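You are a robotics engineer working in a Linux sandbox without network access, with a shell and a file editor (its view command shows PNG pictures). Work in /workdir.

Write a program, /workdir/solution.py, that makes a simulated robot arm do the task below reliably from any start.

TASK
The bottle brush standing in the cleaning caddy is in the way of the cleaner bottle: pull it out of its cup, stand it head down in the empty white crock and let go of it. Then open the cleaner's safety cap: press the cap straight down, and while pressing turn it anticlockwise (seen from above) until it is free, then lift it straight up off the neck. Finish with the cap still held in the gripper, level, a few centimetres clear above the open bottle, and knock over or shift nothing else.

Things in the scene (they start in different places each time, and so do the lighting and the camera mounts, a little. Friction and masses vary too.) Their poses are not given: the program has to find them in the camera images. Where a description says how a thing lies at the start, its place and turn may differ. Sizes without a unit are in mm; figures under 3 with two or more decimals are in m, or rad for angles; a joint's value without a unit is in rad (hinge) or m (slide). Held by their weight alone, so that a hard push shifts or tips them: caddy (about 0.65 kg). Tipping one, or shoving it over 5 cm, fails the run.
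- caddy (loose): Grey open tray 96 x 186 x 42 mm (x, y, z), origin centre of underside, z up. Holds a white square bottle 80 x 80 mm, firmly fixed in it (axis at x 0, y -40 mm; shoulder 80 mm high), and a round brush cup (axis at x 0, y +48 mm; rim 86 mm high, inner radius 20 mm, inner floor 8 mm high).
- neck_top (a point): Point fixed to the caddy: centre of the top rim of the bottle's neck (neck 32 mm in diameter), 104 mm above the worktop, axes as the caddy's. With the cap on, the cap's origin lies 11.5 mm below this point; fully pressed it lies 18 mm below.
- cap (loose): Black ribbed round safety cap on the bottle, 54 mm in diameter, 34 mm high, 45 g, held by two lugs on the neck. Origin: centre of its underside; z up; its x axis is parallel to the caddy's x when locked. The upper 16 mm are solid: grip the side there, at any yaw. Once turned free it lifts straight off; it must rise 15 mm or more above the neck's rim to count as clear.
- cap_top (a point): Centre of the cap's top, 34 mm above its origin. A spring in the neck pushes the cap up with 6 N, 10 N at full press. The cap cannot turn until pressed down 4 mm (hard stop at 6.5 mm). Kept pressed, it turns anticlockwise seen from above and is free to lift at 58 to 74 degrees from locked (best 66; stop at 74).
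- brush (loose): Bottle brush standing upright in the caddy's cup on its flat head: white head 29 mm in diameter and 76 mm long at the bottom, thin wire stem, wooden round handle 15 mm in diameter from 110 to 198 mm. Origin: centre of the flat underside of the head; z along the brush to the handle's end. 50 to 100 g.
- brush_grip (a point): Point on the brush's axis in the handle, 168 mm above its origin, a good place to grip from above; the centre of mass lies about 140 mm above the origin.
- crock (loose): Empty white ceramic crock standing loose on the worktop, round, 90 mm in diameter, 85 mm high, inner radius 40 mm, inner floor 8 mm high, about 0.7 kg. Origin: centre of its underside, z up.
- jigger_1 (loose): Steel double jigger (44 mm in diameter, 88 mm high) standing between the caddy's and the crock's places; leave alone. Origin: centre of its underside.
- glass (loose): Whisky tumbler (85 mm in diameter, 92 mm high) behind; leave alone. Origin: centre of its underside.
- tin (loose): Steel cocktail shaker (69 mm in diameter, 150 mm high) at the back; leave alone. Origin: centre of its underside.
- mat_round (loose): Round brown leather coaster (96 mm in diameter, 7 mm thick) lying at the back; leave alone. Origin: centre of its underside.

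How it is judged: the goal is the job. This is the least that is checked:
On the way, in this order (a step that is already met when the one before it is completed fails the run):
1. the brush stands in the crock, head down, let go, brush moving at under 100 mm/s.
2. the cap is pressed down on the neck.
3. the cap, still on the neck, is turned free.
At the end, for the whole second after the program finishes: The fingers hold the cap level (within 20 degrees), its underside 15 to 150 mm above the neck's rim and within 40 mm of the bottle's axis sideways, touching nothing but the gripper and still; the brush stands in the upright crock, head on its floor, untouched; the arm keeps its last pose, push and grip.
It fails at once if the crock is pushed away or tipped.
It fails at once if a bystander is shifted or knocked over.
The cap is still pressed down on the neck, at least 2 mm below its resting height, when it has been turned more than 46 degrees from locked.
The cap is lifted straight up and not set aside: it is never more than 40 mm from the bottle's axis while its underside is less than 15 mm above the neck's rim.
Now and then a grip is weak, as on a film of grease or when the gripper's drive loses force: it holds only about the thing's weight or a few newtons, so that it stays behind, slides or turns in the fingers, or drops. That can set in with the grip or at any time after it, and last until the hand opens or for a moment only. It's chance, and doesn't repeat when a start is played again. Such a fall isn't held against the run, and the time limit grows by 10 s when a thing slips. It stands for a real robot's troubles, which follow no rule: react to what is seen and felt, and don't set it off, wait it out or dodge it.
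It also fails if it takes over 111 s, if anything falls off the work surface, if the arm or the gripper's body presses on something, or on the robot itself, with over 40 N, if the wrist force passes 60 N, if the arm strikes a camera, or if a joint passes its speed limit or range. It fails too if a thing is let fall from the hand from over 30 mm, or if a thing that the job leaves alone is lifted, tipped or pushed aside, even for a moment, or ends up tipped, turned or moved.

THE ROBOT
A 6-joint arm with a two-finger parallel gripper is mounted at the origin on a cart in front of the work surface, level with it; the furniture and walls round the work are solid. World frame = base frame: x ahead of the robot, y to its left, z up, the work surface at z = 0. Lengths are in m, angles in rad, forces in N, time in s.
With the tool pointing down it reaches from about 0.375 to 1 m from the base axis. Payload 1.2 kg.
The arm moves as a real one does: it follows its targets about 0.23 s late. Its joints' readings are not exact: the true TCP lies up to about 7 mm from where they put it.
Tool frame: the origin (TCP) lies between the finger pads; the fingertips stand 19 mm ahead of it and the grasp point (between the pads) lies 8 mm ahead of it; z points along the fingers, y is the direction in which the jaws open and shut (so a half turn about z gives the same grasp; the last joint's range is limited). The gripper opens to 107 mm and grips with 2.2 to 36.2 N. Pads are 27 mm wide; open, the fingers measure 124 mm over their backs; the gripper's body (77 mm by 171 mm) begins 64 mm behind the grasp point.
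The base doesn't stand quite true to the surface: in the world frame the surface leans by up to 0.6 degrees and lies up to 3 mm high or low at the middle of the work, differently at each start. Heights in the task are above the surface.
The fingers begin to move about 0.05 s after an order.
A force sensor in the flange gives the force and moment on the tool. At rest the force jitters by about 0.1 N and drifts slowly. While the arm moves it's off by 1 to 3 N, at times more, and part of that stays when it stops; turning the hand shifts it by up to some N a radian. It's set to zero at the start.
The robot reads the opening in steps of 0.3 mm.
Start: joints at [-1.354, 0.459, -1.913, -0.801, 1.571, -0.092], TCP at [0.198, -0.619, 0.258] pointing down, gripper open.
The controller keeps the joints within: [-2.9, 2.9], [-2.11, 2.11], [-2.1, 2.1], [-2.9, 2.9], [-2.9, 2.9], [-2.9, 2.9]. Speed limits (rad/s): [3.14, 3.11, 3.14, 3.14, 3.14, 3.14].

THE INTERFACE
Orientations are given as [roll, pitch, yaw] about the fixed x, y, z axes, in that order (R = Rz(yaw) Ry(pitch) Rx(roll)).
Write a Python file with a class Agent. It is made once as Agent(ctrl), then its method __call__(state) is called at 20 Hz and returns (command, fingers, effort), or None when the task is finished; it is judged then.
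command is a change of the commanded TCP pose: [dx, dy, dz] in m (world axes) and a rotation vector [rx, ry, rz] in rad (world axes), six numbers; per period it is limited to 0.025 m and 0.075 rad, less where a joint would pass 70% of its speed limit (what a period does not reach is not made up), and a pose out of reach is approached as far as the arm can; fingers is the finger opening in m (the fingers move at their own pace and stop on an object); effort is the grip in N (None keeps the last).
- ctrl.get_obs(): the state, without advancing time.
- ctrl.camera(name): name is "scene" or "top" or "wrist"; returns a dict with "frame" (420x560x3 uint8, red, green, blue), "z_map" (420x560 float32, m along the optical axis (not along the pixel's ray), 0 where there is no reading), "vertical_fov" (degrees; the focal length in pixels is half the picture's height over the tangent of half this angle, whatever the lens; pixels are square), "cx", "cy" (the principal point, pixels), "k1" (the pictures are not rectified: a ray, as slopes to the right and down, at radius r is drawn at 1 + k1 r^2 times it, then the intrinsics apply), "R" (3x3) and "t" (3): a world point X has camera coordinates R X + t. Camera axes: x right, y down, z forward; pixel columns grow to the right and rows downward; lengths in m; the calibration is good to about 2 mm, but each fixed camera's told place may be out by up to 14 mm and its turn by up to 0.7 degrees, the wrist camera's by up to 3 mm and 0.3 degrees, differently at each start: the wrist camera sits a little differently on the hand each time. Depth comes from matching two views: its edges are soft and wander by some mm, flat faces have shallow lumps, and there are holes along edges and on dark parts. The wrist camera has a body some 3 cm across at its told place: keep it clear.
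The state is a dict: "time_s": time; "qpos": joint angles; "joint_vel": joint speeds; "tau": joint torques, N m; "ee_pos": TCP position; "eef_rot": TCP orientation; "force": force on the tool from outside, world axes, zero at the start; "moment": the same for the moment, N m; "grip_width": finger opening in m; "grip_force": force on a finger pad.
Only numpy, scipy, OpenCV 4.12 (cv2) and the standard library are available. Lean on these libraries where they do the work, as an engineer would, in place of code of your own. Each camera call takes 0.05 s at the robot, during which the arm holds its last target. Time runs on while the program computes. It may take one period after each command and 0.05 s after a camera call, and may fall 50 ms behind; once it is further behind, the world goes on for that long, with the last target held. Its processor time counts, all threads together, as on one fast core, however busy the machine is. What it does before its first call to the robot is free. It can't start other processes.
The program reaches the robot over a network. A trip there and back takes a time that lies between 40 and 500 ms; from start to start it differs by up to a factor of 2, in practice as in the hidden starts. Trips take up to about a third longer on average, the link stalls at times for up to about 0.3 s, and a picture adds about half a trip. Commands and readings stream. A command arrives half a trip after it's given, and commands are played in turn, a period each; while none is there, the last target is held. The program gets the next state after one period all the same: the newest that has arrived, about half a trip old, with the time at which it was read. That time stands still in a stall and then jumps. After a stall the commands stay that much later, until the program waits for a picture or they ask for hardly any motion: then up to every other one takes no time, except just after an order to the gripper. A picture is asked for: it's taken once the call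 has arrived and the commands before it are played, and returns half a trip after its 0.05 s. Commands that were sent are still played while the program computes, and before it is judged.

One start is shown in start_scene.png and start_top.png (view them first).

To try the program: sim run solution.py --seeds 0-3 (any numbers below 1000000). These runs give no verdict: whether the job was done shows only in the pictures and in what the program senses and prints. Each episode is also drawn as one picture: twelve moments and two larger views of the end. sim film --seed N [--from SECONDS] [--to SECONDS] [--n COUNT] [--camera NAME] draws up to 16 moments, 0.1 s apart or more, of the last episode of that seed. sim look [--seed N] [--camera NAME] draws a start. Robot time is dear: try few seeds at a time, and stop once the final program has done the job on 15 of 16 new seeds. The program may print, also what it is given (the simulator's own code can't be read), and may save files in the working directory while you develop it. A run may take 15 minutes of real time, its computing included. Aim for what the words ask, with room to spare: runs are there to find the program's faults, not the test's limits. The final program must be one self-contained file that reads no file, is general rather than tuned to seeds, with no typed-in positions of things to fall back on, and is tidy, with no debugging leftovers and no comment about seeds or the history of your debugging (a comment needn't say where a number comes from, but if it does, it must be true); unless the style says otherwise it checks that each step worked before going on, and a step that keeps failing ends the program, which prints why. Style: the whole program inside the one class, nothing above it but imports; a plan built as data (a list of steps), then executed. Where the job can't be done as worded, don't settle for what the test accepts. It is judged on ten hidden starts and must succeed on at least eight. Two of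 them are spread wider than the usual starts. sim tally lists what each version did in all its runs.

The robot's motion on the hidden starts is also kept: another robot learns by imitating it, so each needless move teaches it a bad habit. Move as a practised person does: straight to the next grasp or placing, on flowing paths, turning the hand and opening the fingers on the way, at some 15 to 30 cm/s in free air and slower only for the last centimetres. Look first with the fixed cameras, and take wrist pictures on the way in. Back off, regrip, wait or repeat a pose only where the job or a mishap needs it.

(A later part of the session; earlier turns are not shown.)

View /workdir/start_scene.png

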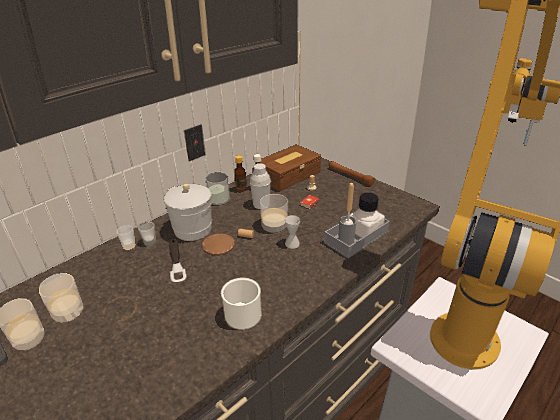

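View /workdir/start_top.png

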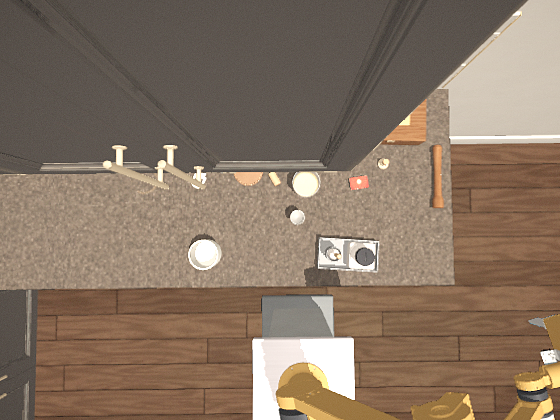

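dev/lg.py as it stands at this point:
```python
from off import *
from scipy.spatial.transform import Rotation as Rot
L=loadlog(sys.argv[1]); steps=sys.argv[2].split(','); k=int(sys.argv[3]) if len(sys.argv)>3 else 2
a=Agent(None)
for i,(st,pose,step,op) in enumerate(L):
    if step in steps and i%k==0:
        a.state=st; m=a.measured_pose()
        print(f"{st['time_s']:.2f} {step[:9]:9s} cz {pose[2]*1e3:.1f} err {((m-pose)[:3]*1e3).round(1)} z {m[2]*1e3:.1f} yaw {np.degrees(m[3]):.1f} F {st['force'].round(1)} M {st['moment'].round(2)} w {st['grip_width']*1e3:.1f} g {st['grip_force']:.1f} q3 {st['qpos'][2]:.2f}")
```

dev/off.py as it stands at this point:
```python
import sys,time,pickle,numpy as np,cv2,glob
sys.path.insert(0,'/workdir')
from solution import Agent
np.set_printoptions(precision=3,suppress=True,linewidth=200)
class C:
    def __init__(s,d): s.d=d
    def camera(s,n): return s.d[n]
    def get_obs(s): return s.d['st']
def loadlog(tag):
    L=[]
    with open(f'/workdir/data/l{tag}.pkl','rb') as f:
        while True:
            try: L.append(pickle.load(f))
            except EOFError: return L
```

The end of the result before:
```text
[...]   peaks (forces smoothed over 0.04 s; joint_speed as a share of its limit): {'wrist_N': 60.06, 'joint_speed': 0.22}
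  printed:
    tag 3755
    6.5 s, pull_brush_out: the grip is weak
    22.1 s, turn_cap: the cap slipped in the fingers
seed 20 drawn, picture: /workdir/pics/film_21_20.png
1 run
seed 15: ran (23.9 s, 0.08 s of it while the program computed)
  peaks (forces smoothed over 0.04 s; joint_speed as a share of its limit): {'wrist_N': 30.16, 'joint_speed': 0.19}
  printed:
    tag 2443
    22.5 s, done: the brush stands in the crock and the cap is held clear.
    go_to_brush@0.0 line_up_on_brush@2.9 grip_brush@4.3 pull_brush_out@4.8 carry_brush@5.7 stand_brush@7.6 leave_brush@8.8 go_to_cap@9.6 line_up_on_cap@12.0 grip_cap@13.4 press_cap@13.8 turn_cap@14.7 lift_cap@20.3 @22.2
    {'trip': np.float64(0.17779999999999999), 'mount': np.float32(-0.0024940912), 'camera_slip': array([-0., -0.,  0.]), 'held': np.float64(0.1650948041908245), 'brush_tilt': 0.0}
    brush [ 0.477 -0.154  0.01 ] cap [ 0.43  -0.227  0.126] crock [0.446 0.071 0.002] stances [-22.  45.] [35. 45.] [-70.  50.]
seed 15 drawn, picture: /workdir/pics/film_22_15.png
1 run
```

```bash
cd /workdir; python3 dev/lg.py 3755 turn_cap,let_go,line_up_on_cap,grip_cap,press_cap 2 | cut -c1-140 | tail -52; python3 - <<'E'
import sys; sys.path.insert(0,'dev')
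from off import *
from scipy.spatial.transform import Rotation as Rot
for tag in ('2443','1486','6341'):
    L=loadlog(tag); free=[l[0] for l in L if l[2]=='grip_cap' and l[0]['grip_force']<.5 and l[0]['grip_width']>.057][-1]
    o=[]
    for l in [l for l in L if l[2]=='turn_cap'][::3]:
        z=Rot.from_euler('xyz',l[0]['eef_rot']).apply([0,0,1]); o.append(f"{np.degrees(l[0]['eef_rot'][2]-free['eef_rot'][2]):.0f}:{(l[0]['moment']-free['moment'])@z/-z[2]:.2f}")
    print(tag,*o)
E
python3 dev/lg.py 2443 stand_brush,leave_brush 2 | cut -c1-140
```

View /workdir/pics/film_22_15.png

```text
19.74 line_up_o cz 121.4 err [ 6.1 -2.2 19.2] z 140.7 yaw -13.9 F [ 0.4 -3.1  2.2] M [-0.15 -0.48  0.08] w 75.2 g 0.0 q3 -1.98
19.84 line_up_o cz 121.4 err [ 3.  -1.3 11.2] z 132.6 yaw -13.9 F [ 0.4 -2.8  3. ] M [-0.17 -0.49  0.06] w 75.2 g 0.0 q3 -1.99
19.94 grip_cap  cz 121.4 err [ 1.4 -0.7  5.8] z 127.2 yaw -13.9 F [ 0.7 -2.8  3. ] M [-0.15 -0.49  0.07] w 75.2 g 0.0 q3 -2.00
20.04 grip_cap  cz 121.4 err [ 0.6 -0.5  2.8] z 124.2 yaw -13.9 F [ 0.6 -2.8  2.6] M [-0.17 -0.48  0.06] w 75.2 g 0.0 q3 -2.00
20.14 grip_cap  cz 121.4 err [ 0.5 -0.4  1.5] z 123.0 yaw -13.8 F [-0.1 -2.8  2.2] M [-0.17 -0.47  0.06] w 75.2 g 0.0 q3 -2.00
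20.24 grip_cap  cz 121.4 err [ 0.4 -0.4  1. ] z 122.4 yaw -13.8 F [ 0.3 -2.3  2.8] M [-0.16 -0.47  0.06] w 67.8 g 0.0 q3 -2.00
20.34 grip_cap  cz 121.4 err [ 0.3 -0.3  0.7] z 122.1 yaw -13.8 F [ 0.5 -3.1  5.2] M [-0.12 -0.19  0.11] w 53.3 g 36.0 q3 -2.00
20.44 press_cap cz 120.8 err [ 0.3 -0.2  1.3] z 122.1 yaw -13.8 F [ 0.1 -3.6  6.2] M [-0.11 -0.04  0.13] w 53.3 g 36.0 q3 -2.00
20.54 press_cap cz 118.9 err [ 0.3 -0.3  3.2] z 122.1 yaw -13.8 F [ 0.1 -3.4  7.4] M [-0.07  0.16  0.13] w 53.3 g 36.0 q3 -2.00
20.64 press_cap cz 116.9 err [ 0.3 -0.2  5.2] z 122.1 yaw -13.8 F [ 0.1 -3.8  8.3] M [-0.06  0.32  0.16] w 53.3 g 36.0 q3 -2.00
20.74 press_cap cz 114.9 err [ 0.3 -0.3  7. ] z 122.0 yaw -13.8 F [ 0.5 -3.9  8.4] M [-0.05  0.33  0.17] w 53.3 g 36.0 q3 -2.00
20.84 press_cap cz 113.4 err [ 0.3 -0.2  8. ] z 121.4 yaw -13.8 F [-0.2 -3.6  8.7] M [-0.06  0.38  0.19] w 53.3 g 36.0 q3 -2.00
20.94 press_cap cz 113.1 err [ 0.3 -0.2  7.1] z 120.2 yaw -13.8 F [ 0.1 -4.2  9.7] M [-0.06  0.5   0.23] w 53.3 g 36.0 q3 -2.01
21.04 press_cap cz 113.1 err [ 0.3 -0.3  5.5] z 118.6 yaw -13.8 F [ 0.6 -4.3 10.5] M [-0.04  0.63  0.24] w 53.3 g 36.0 q3 -2.01
21.14 press_cap cz 113.1 err [ 0.4 -0.2  3.8] z 116.9 yaw -13.8 F [ 0.8 -4.3 11.6] M [-0.02  0.78  0.27] w 53.3 g 36.0 q3 -2.01
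21.24 turn_cap  cz 113.1 err [ 0.4 -0.3  2.4] z 115.5 yaw -13.9 F [ 1.8 -5.4 19.1] M [0.11 1.9  0.39] w 53.3 g 36.0 q3 -2.01
21.34 turn_cap  cz 113.1 err [ 0.4 -0.3  2.4] z 115.5 yaw -13.9 F [ 0.9 -5.9 25.6] M [0.31 2.92 0.5 ] w 53.3 g 36.0 q3 -2.01
21.44 turn_cap  cz 113.1 err [ 0.4 -0.3  2.4] z 115.5 yaw -13.9 F [ 0.4 -5.7 26.2] M [0.34 3.06 0.52] w 53.3 g 36.0 q3 -2.01
21.54 turn_cap  cz 113.1 err [ 0.4 -0.3  2.4] z 115.5 yaw -13.9 F [-0.3 -5.9 26.4] M [0.32 3.13 0.54] w 53.3 g 36.0 q3 -2.01
21.64 turn_cap  cz 113.1 err [ 0.4 -0.3  2.3] z 115.4 yaw -13.7 F [-0.1 -5.  26.9] M [0.45 3.28 0.27] w 53.3 g 36.0 q3 -2.01
21.74 turn_cap  cz 113.1 err [ 0.3 -0.2  2.4] z 115.5 yaw -12.5 F [ 0.5 -3.4 25.9] M [0.5  3.1  0.02] w 53.3 g 36.0 q3 -2.00
21.84 turn_cap  cz 113.1 err [ 0.3 -0.2  2.3] z 115.5 yaw -10.1 F [ 0.3 -2.9 27.7] M [ 0.44  3.24 -0.07] w 53.3 g 36.0 q3 -1.99
21.94 turn_cap  cz 113.2 err [ 0.2 -0.1  2.3] z 115.5 yaw -6.6 F [-0.1 -3.1 28.1] M [ 0.25  3.45 -0.08] w 53.3 g 36.0 q3 -1.98
22.04 turn_cap  cz 113.3 err [0.1 0.  2.2] z 115.5 yaw -2.5 F [ 0.2 -2.4 28.6] M [ 0.03  3.53 -0.12] w 53.3 g 36.0 q3 -1.97
22.14 let_go    cz 113.3 err [0.2 0.  0.8] z 114.1 yaw 1.9 F [ 1.6 -1.8  6.1] M [ 0.06 -0.1  -0.18] w 53.9 g 2.2 q3 -1.96
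22.24 let_go    cz 113.3 err [-0.2 -0.1 -0.1] z 113.1 yaw 6.4 F [ 1.1 -2.2  6.2] M [ 0.05 -0.03 -0.16] w 53.9 g 2.2 q3 -1.96
22.34 let_go    cz 113.3 err [-0.4 -0.2 -0.2] z 113.1 yaw 10.9 F [ 1.5 -2.8  2.8] M [ 0.09 -0.53  0.  ] w 54.2 g 0.0 q3 -1.95
22.44 let_go    cz 113.3 err [-0.9  0.1 -0.4] z 112.8 yaw 14.5 F [ 0.1 -3.3  2.7] M [ 0.12 -0.49  0.01] w 69.6 g 0.0 q3 -1.95
22.88 line_up_o cz 113.5 err [ 0.1 -0.5 -0.1] z 113.4 yaw 18.1 F [ 0.4 -4.   2.4] M [ 0.14 -0.49  0.02] w 80.1 g 0.0 q3 -1.95
22.98 line_up_o cz 114.2 err [ 0.4 -0.4 -0.7] z 113.5 yaw 18.2 F [ 0.2 -3.5  2.6] M [ 0.14 -0.49  0.02] w 80.1 g 0.0 q3 -1.95
23.07 line_up_o cz 114.9 err [ 0.6 -0.2 -1.5] z 113.5 yaw 18.2 F [ 0.2 -3.1  2.6] M [ 0.13 -0.51  0.02] w 79.2 g 0.0 q3 -1.95
23.18 line_up_o cz 115.7 err [ 0.7  0.3 -2.2] z 113.5 yaw 18.0 F [ 0.6 -3.6  1.9] M [ 0.14 -0.49  0.02] w 75.5 g 0.0 q3 -1.95
23.27 line_up_o cz 116.1 err [ 0.6  0.9 -2.7] z 113.4 yaw 16.2 F [-0.3 -3.3  2.1] M [ 0.13 -0.5   0.02] w 75.2 g 0.0 q3 -1.95
23.38 line_up_o cz 116.2 err [ 0.6  0.7 -2.6] z 113.5 yaw 12.6 F [-0.4 -3.6  2.2] M [ 0.09 -0.52  0.03] w 75.2 g 0.0 q3 -1.95
23.48 line_up_o cz 116.2 err [ 0.1  0.3 -2.1] z 114.1 yaw 7.9 F [ 0.6 -2.8  2.3] M [ 0.05 -0.51  0.05] w 75.2 g 0.0 q3 -1.95
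23.57 grip_cap  cz 116.2 err [-0.1 -0.2 -1.4] z 114.7 yaw 3.0 F [ 0.2 -3.3  2.3] M [-0.01 -0.51  0.05] w 75.2 g 0.0 q3 -1.96
23.68 grip_cap  cz 116.2 err [-0.  -0.8 -0.8] z 115.4 yaw -0.6 F [-0.1 -3.3  2.4] M [-0.03 -0.5   0.07] w 75.2 g 0.0 q3 -1.97
23.77 grip_cap  cz 116.2 err [ 0.1 -0.7 -0.4] z 115.8 yaw -2.5 F [-0.1 -3.1  1.9] M [-0.06 -0.51  0.05] w 74.2 g 0.0 q3 -1.97
23.88 grip_cap  cz 116.2 err [ 0.  -0.4 -0.1] z 116.1 yaw -3.5 F [ 0.5 -3.5  2.1] M [-0.05 -0.5   0.06] w 58.8 g 0.0 q3 -1.98
23.98 press_cap cz 116.0 err [ 0.  -0.2  0.1] z 116.1 yaw -3.9 F [ 0.3 -3.6  0.4] M [-0.08 -0.72  0.14] w 53.6 g 36.0 q3 -1.98
24.07 press_cap cz 114.7 err [-0.  -0.2  1.5] z 116.2 yaw -4.0 F [ 0.6 -3.6 -0.3] M [-0.12 -0.82  0.19] w 53.6 g 36.0 q3 -1.98
24.18 press_cap cz 112.7 err [-0.1 -0.1  3.5] z 116.2 yaw -4.1 F [ 0.4 -3.5 -0.7] M [-0.11 -0.92  0.17] w 53.6 g 36.0 q3 -1.98
24.27 press_cap cz 110.7 err [-0.  -0.1  5.5] z 116.2 yaw -4.2 F [ 0.3 -3.4 -1. ] M [-0.11 -0.98  0.14] w 53.6 g 36.0 q3 -1.98
24.38 press_cap cz 108.7 err [-0.1 -0.1  7.5] z 116.2 yaw -4.2 F [-0.3 -3.2  0.3] M [-0.08 -0.74  0.12] w 53.6 g 36.0 q3 -1.98
24.48 press_cap cz 107.3 err [-0.1 -0.1  8.8] z 116.1 yaw -4.2 F [-1.  -3.5  6.3] M [-0.06  0.29  0.16] w 53.6 g 36.0 q3 -1.98
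24.57 press_cap cz 107.1 err [-0.1 -0.2  8.1] z 115.3 yaw -4.2 F [-1.5 -3.5 10.5] M [-0.03  0.98  0.18] w 53.6 g 36.0 q3 -1.98
24.68 press_cap cz 107.1 err [-0.1 -0.2  6.5] z 113.6 yaw -4.2 F [-1.6 -3.5 11.3] M [-0.03  1.12  0.18] w 53.6 g 36.0 q3 -1.98
24.77 press_cap cz 106.7 err [-0.  -0.2  6.6] z 113.3 yaw -4.3 F [-1.8 -4.8 35.9] M [0.08 4.82 0.44] w 53.6 g 36.0 q3 -1.98
24.88 press_cap cz 106.3 err [-0.1 -0.2  6.9] z 113.3 yaw -4.3 F [-2.1 -5.6 46.8] M [0.12 6.52 0.55] w 53.6 g 36.0 q3 -1.98
24.98 press_cap cz 105.9 err [-0.1 -0.2  7.3] z 113.3 yaw -4.3 F [-2.9 -5.7 50.7] M [0.12 7.27 0.63] w 53.6 g 36.0 q3 -1.98
25.07 press_cap cz 105.5 err [-0.  -0.2  7.7] z 113.2 yaw -4.3 F [-3.4 -5.9 54.1] M [0.15 7.79 0.66] w 53.6 g 36.0 q3 -1.98
25.18 press_cap cz 105.1 err [-0.  -0.2  8.1] z 113.2 yaw -4.3 F [-3.7 -6.3 57.9] M [0.17 8.41 0.7 ] w 53.6 g 36.0 q3 -1.98
2443 -0:-0.05 -0:-0.05 -0:-0.03 0:0.07 1:0.12 4:0.09 6:0.08 9:0.06 11:0.02 14:-0.02 16:-0.07 19:-0.12 21:-0.13 24:-0.19 27:-0.18 29:-0.24 32:-0.26 34:-0.29 37:-0.35 39:-0.39 42:-0.43 45:-0.46 47:-0.47 50:-0.50 52:-0.53 55:-0.56 57:-0.57 60:-0.56 63:-0.58 65:-0.60 68:-0.59 70:-0.62 73:-0.53 75:-0.51 78:-0.54 80:-0.53 82:-0.57 83:-0.55
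1486 -0:0.10 -0:0.10 -0:0.11 0:0.18 4:0.17 9:0.14 15:0.09 22:0.02 29:-0.04 35:-0.10 43:-0.09 49:-0.14 56:-0.21 61:-0.26 64:-0.28
6341 -0:0.02 -0:0.01 -0:0.03 0:0.08 3:0.07 9:0.02 15:0.02 22:-0.04 29:-0.07 35:-0.11 42:-0.07 49:-0.11 56:-0.14 61:-0.18 64:-0.18 65:-0.21
7.97 stand_bru cz 269.1 err [-1.8 -2.   4.1] z 273.1 yaw 34.1 F [-2.8 -0.8  0.1] M [ 0.38 -0.49  0.05] w 14.5 g 16.0 q3 -1.92
8.07 stand_bru cz 263.3 err [-5.7  0.5  8.6] z 272.0 yaw 34.3 F [-2.4 -1.2  0.8] M [ 0.38 -0.48  0.04] w 14.5 g 16.0 q3 -1.92
8.18 stand_bru cz 249.6 err [-10.    2.7  21.8] z 271.4 yaw 34.4 F [-2.3 -1.   1. ] M [ 0.38 -0.48  0.04] w 14.5 g 16.0 q3 -1.92
8.28 stand_bru cz 230.8 err [-10.9   3.3  40.2] z 270.9 yaw 34.5 F [-2.5 -1.3  1.3] M [ 0.39 -0.46  0.03] w 14.5 g 16.0 q3 -1.92
8.38 stand_bru cz 211.0 err [-9.8  3.3 58.3] z 269.3 yaw 34.5 F [-2.7 -1.1  1.1] M [ 0.37 -0.45  0.03] w 14.5 g 16.0 q3 -1.92
8.47 stand_bru cz 194.5 err [-6.2  2.6 69.5] z 264.1 yaw 34.5 F [-1.6 -1.   1.7] M [ 0.35 -0.45  0.04] w 14.5 g 16.0 q3 -1.92
8.57 stand_bru cz 185.6 err [-2.7  1.5 67.4] z 253.0 yaw 34.5 F [-2.2 -0.7  1.3] M [ 0.32 -0.4   0.05] w 16.0 g 0.0 q3 -1.93
8.68 stand_bru cz 181.8 err [-0.8  0.7 55.4] z 237.2 yaw 34.5 F [-2.3 -0.4  1.2] M [ 0.32 -0.42  0.05] w 21.3 g 0.0 q3 -1.95
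8.78 stand_bru cz 178.8 err [-0.   0.3 41. ] z 219.8 yaw 34.6 F [-1.9 -1.7  1.4] M [ 0.35 -0.43  0.03] w 20.3 g 0.0 q3 -1.96
8.88 leave_bru cz 178.8 err [ 2.  -0.6 27.3] z 206.1 yaw 34.5 F [-2.2 -1.1 31.4] M [-1.91  2.9   0.01] w 13.6 g 16.3 q3 -1.98
8.97 leave_bru cz 178.8 err [ 3.7 -0.5 18.3] z 197.2 yaw 34.4 F [-2.4 -0.4 31.8] M [-1.91  3.05 -0.02] w 14.2 g 16.4 q3 -1.98
9.07 leave_bru cz 184.9 err [ 1.1 -1.   4.6] z 189.5 yaw 34.4 F [-0.9  0.1 -0. ] M [ 0.45 -0.5  -0.01] w 16.0 g 0.0 q3 -1.99
9.18 leave_bru cz 202.4 err [ -6.9  -4.9 -20. ] z 182.4 yaw 34.6 F [-1.9 -0.6  1.3] M [ 0.34 -0.41  0.03] w 32.0 g 0.0 q3 -2.00
9.28 leave_bru cz 221.3 err [-12.4  -8.6 -41.2] z 180.0 yaw 34.6 F [-1.6 -1.1  1.5] M [ 0.35 -0.42  0.03] w 52.7 g 0.0 q3 -2.00
9.38 leave_bru cz 239.8 err [-17.7 -12.2 -59.6] z 180.2 yaw 34.6 F [-2.2 -0.8  1. ] M [ 0.33 -0.41  0.04] w 73.0 g 0.0 q3 -2.00
9.47 leave_bru cz 250.8 err [-19.4 -13.6 -65.2] z 185.6 yaw 34.6 F [-2.2 -1.2 -0.3] M [ 0.32 -0.42  0.05] w 79.2 g 0.0 q3 -1.99
```

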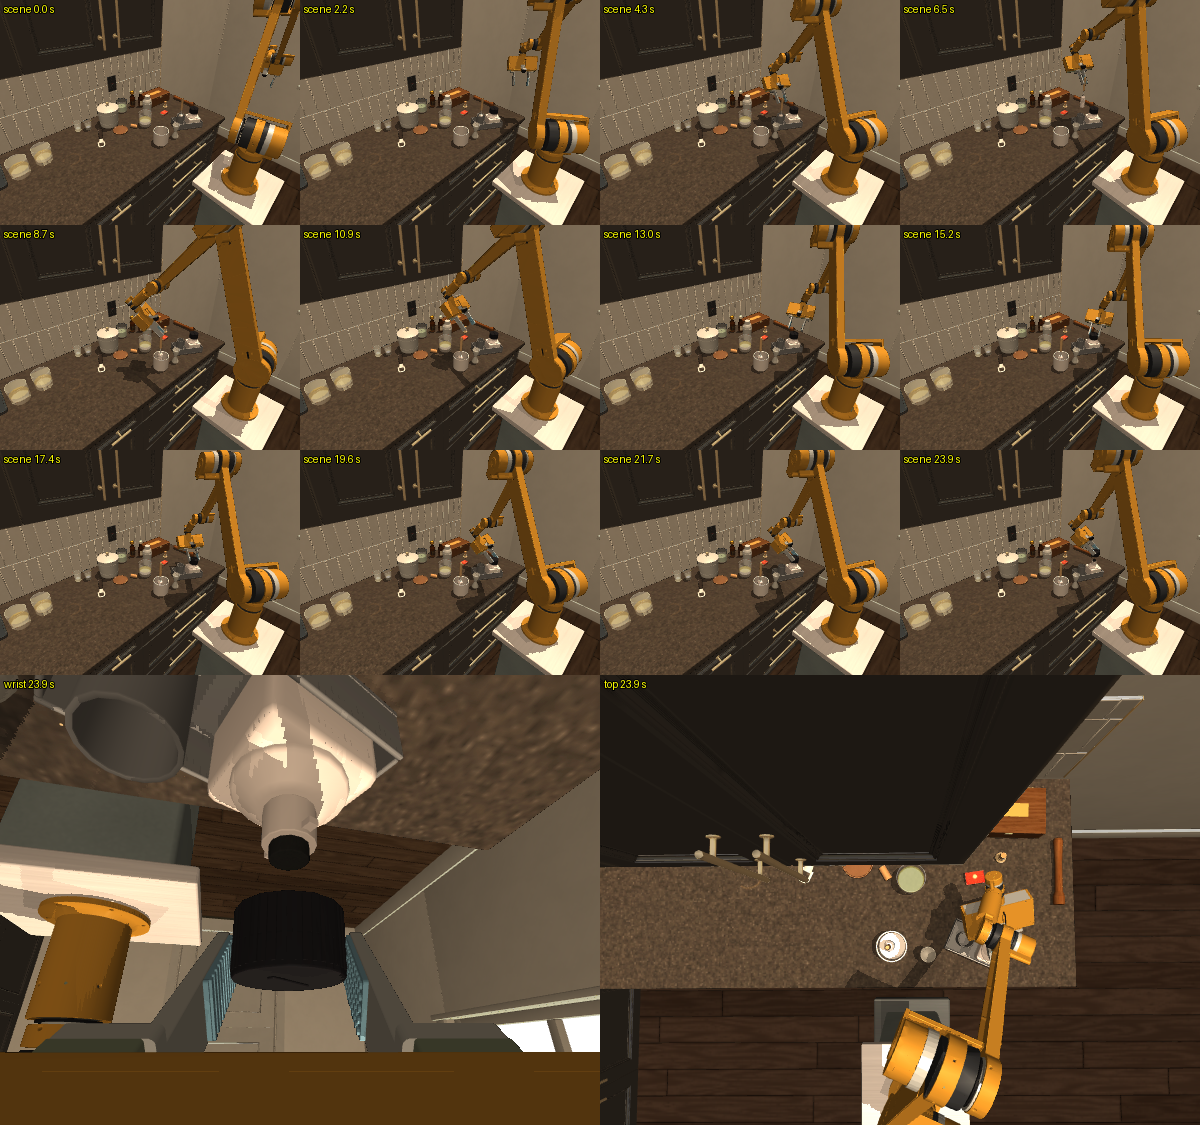

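```bash
cd /workdir; cat > dev/t5.py <<'E'
from off import *
for tag in sys.argv[1:]:
    ps=[pickle.load(open(f,'rb')) for f in sorted(glob.glob(f'/workdir/data/p{tag}_*'))]
    a=Agent(None); o=[]
    for n,c,s,pose,step,k in ps:
        if n!='wrist': continue
        a.ctrl=C({'wrist':c,'st':s}); v=a.wrist_picture()
        if step in('pull_brush_out','carry_brush'):
            f=a.find_brush(v,v['grasp'])
            if f: o.append(f"held {(v['grasp']-f[0])@f[1]*1e3:.1f} tilt {np.degrees(np.arcsin(f[1][:2]@[np.cos(pose[3]),np.sin(pose[3])])):.1f}")
        if step in('go_to_cap','let_go'):
            f=a.find_cap(v,k['cap'])
            if f: o.append(f"cap {(f[0]*1e3).round(1)} h {(f[0][2]-a.surface_height(v,f[0]))*1e3:.1f}")
    print(tag,f'lean {np.degrees(ps[3][3][4]):.0f}',*o,sep=' | ')
E
python3 dev/t5.py 3755 4903 1486 6726 6547 6341 2443 6899 9371 4372 6576; python3 dev/lg.py 2443 turn_cap,lift_cap 2 | cut -c1-140 | tail -36|head -28
```

```text
3755 | lean 39 | held 162.8 tilt -1.2 | held 163.0 tilt -1.1 | cap [408.  141.2 129.4] h 126.2 | cap [407.1 140.8 124.2] h 117.9
4903 | lean 31 | held 162.2 tilt -1.7 | held 161.8 tilt -1.7 | cap [ 450.5 -381.5  131.6] h 125.7
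1486 | lean 45 | held 164.8 tilt -1.6 | held 164.1 tilt -1.6 | cap [ 419.6 -158.1  128.2] h 125.6
6726 | lean 53 | held 163.8 tilt -0.7 | held 163.7 tilt -0.9 | cap [ 542.5 -158.2  133.5] h 126.6 | cap [ 542.2 -158.3  133.8] h 126.8
6547 | lean 32 | held 161.4 tilt -1.2 | held 161.3 tilt -1.1 | cap [ 465.8 -392.7  131.8] h 126.5
6341 | lean 29 | held 160.0 tilt -1.5 | held 160.7 tilt -1.7 | cap [444.1 236.4 128.8] h 127.5 | cap [443.9 236.  129.3] h 127.4
2443 | lean 45 | held 164.6 tilt -0.9 | held 165.1 tilt -0.9 | cap [ 429.8 -226.9  126. ] h 126.0
6899 | lean 38 | held 164.1 tilt -0.7 | held 164.3 tilt -0.5 | cap [473.   79.  131.5] h 126.4
9371 | lean 39 | held 162.2 tilt -1.5 | held 162.0 tilt -1.7 | cap [520.6 204.5 130.4] h 127.3
4372 | lean 26 | held 161.3 tilt -2.5 | held 159.9 tilt -2.5 | cap [493.3 256.5 128.6] h 126.9 | cap [493.1 256.  128.7] h 126.9
6576 | lean 40 | held 162.7 tilt -1.0 | held 162.8 tilt -0.8 | cap [ 416.3 -209.   131.6] h 126.5
18.61 turn_cap  cz 110.1 err [ 1.2 -0.4  2.2] z 112.3 yaw -12.4 F [-0.8  2.3 22.5] M [ 0.88  2.44 -0.4 ] w 53.3 g 36.0 q3 -1.87
18.71 turn_cap  cz 110.1 err [ 1.3 -0.3  2.2] z 112.3 yaw -10.7 F [-0.2  2.2 23.4] M [ 0.83  2.48 -0.47] w 53.3 g 36.0 q3 -1.87
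18.81 turn_cap  cz 110.1 err [ 1.3 -0.2  2.2] z 112.3 yaw -9.0 F [-0.5  2.9 24. ] M [ 0.82  2.49 -0.51] w 53.3 g 36.0 q3 -1.88
18.91 turn_cap  cz 110.1 err [ 1.4 -0.2  2.2] z 112.2 yaw -7.2 F [-0.3  3.3 23.6] M [ 0.78  2.48 -0.57] w 53.3 g 36.0 q3 -1.88
19.01 turn_cap  cz 110.1 err [ 1.4 -0.1  2.2] z 112.3 yaw -5.5 F [-0.5  2.9 23.8] M [ 0.74  2.51 -0.61] w 53.3 g 36.0 q3 -1.89
19.11 turn_cap  cz 110.1 err [ 1.4 -0.1  2.2] z 112.2 yaw -3.8 F [-0.9  3.8 23.3] M [ 0.7   2.55 -0.65] w 53.3 g 36.0 q3 -1.89
19.21 turn_cap  cz 110.1 err [1.4 0.  2.2] z 112.2 yaw -2.1 F [-0.8  3.7 24.1] M [ 0.68  2.57 -0.73] w 53.3 g 36.0 q3 -1.90
19.31 turn_cap  cz 110.1 err [1.4 0.1 2.1] z 112.2 yaw -0.4 F [-1.   4.6 23.9] M [ 0.65  2.6  -0.76] w 53.3 g 36.0 q3 -1.91
19.41 turn_cap  cz 110.1 err [1.5 0.2 2.1] z 112.2 yaw 1.4 F [-0.3  5.7 24.2] M [ 0.62  2.63 -0.87] w 53.3 g 36.0 q3 -1.92
19.51 turn_cap  cz 110.1 err [1.6 0.  2.2] z 112.3 yaw 3.0 F [ 0.1  3.5 22.7] M [ 0.39  2.37 -0.73] w 53.3 g 36.0 q3 -1.92
19.61 turn_cap  cz 110.1 err [ 1.8 -0.3  2.2] z 112.2 yaw 4.7 F [-0.4  3.2 22.4] M [ 0.26  2.39 -0.67] w 53.3 g 36.0 q3 -1.93
19.71 turn_cap  cz 110.1 err [ 1.9 -0.6  2.1] z 112.2 yaw 6.4 F [ 0.1  2.6 22.7] M [ 0.16  2.27 -0.64] w 53.3 g 36.0 q3 -1.94
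19.81 turn_cap  cz 110.1 err [ 2.  -0.7  2.1] z 112.2 yaw 8.1 F [-0.1  2.5 22.2] M [ 0.08  2.2  -0.59] w 53.3 g 36.0 q3 -1.95
19.91 turn_cap  cz 110.1 err [ 2.1 -0.9  2.1] z 112.2 yaw 9.8 F [-0.3  1.7 21.1] M [-0.08  2.05 -0.46] w 53.3 g 36.0 q3 -1.96
20.01 turn_cap  cz 110.1 err [ 2.1 -1.2  2.1] z 112.2 yaw 11.3 F [-0.4 -0.5 20.4] M [-0.27  1.94 -0.29] w 53.3 g 36.0 q3 -1.96
20.11 turn_cap  cz 110.1 err [ 2.1 -1.4  2.1] z 112.2 yaw 12.4 F [-0.3 -0.1 19.2] M [-0.36  1.85 -0.19] w 53.3 g 36.0 q3 -1.97
20.21 turn_cap  cz 110.1 err [ 2.1 -1.4  2.1] z 112.2 yaw 13.1 F [-0.2 -0.6 19.3] M [-0.38  1.82 -0.19] w 53.3 g 36.0 q3 -1.97
20.31 lift_cap  cz 110.1 err [ 2.1 -1.5  2.1] z 112.2 yaw 13.5 F [-0.1 -0.3 19.2] M [-0.38  1.84 -0.2 ] w 53.3 g 36.0 q3 -1.98
20.41 lift_cap  cz 110.6 err [ 2.1 -1.5  1.6] z 112.2 yaw 13.6 F [-0.4 -0.3 19.3] M [-0.37  1.85 -0.24] w 53.3 g 36.0 q3 -1.98
20.51 lift_cap  cz 112.1 err [ 2.1 -1.5  0.1] z 112.2 yaw 13.7 F [-0.3 -0.2 19.4] M [-0.35  1.85 -0.25] w 53.3 g 36.0 q3 -1.98
20.61 lift_cap  cz 114.1 err [ 2.1 -1.5 -1.9] z 112.2 yaw 13.7 F [ 0.1 -0.4 19.5] M [-0.36  1.82 -0.24] w 53.3 g 36.0 q3 -1.98
20.71 lift_cap  cz 116.1 err [ 2.1 -1.5 -3.8] z 112.2 yaw 13.8 F [-0.3 -1.  17. ] M [-0.36  1.46 -0.11] w 53.3 g 36.0 q3 -1.98
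20.81 lift_cap  cz 118.1 err [ 2.1 -1.5 -5.8] z 112.3 yaw 13.8 F [ 0.2 -1.2 11. ] M [-0.3   0.57  0.06] w 53.3 g 36.0 q3 -1.98
20.91 lift_cap  cz 120.1 err [ 1.7 -1.2 -7.4] z 112.7 yaw 13.8 F [ 0.8 -1.6  8.1] M [-0.21  0.13  0.13] w 53.3 g 36.0 q3 -1.98
21.01 lift_cap  cz 122.1 err [ 1.4 -1.  -8.2] z 113.9 yaw 13.9 F [ 0.8 -1.5  7.3] M [-0.2   0.04  0.15] w 53.3 g 36.0 q3 -1.98
21.11 lift_cap  cz 124.1 err [ 1.1 -0.9 -8.5] z 115.6 yaw 13.9 F [ 0.8 -2.1  5.9] M [-0.2  -0.05  0.17] w 53.3 g 36.0 q3 -1.98
21.21 lift_cap  cz 126.1 err [ 1.  -0.8 -8.7] z 117.4 yaw 13.9 F [ 0.5 -2.1  5.6] M [-0.16 -0.14  0.17] w 53.3 g 36.0 q3 -1.98
21.31 lift_cap  cz 128.1 err [ 0.6 -0.5 -8.8] z 119.2 yaw 14.0 F [ 0.3 -1.9  4.8] M [-0.13 -0.23  0.18] w 53.3 g 36.0 q3 -1.98
```

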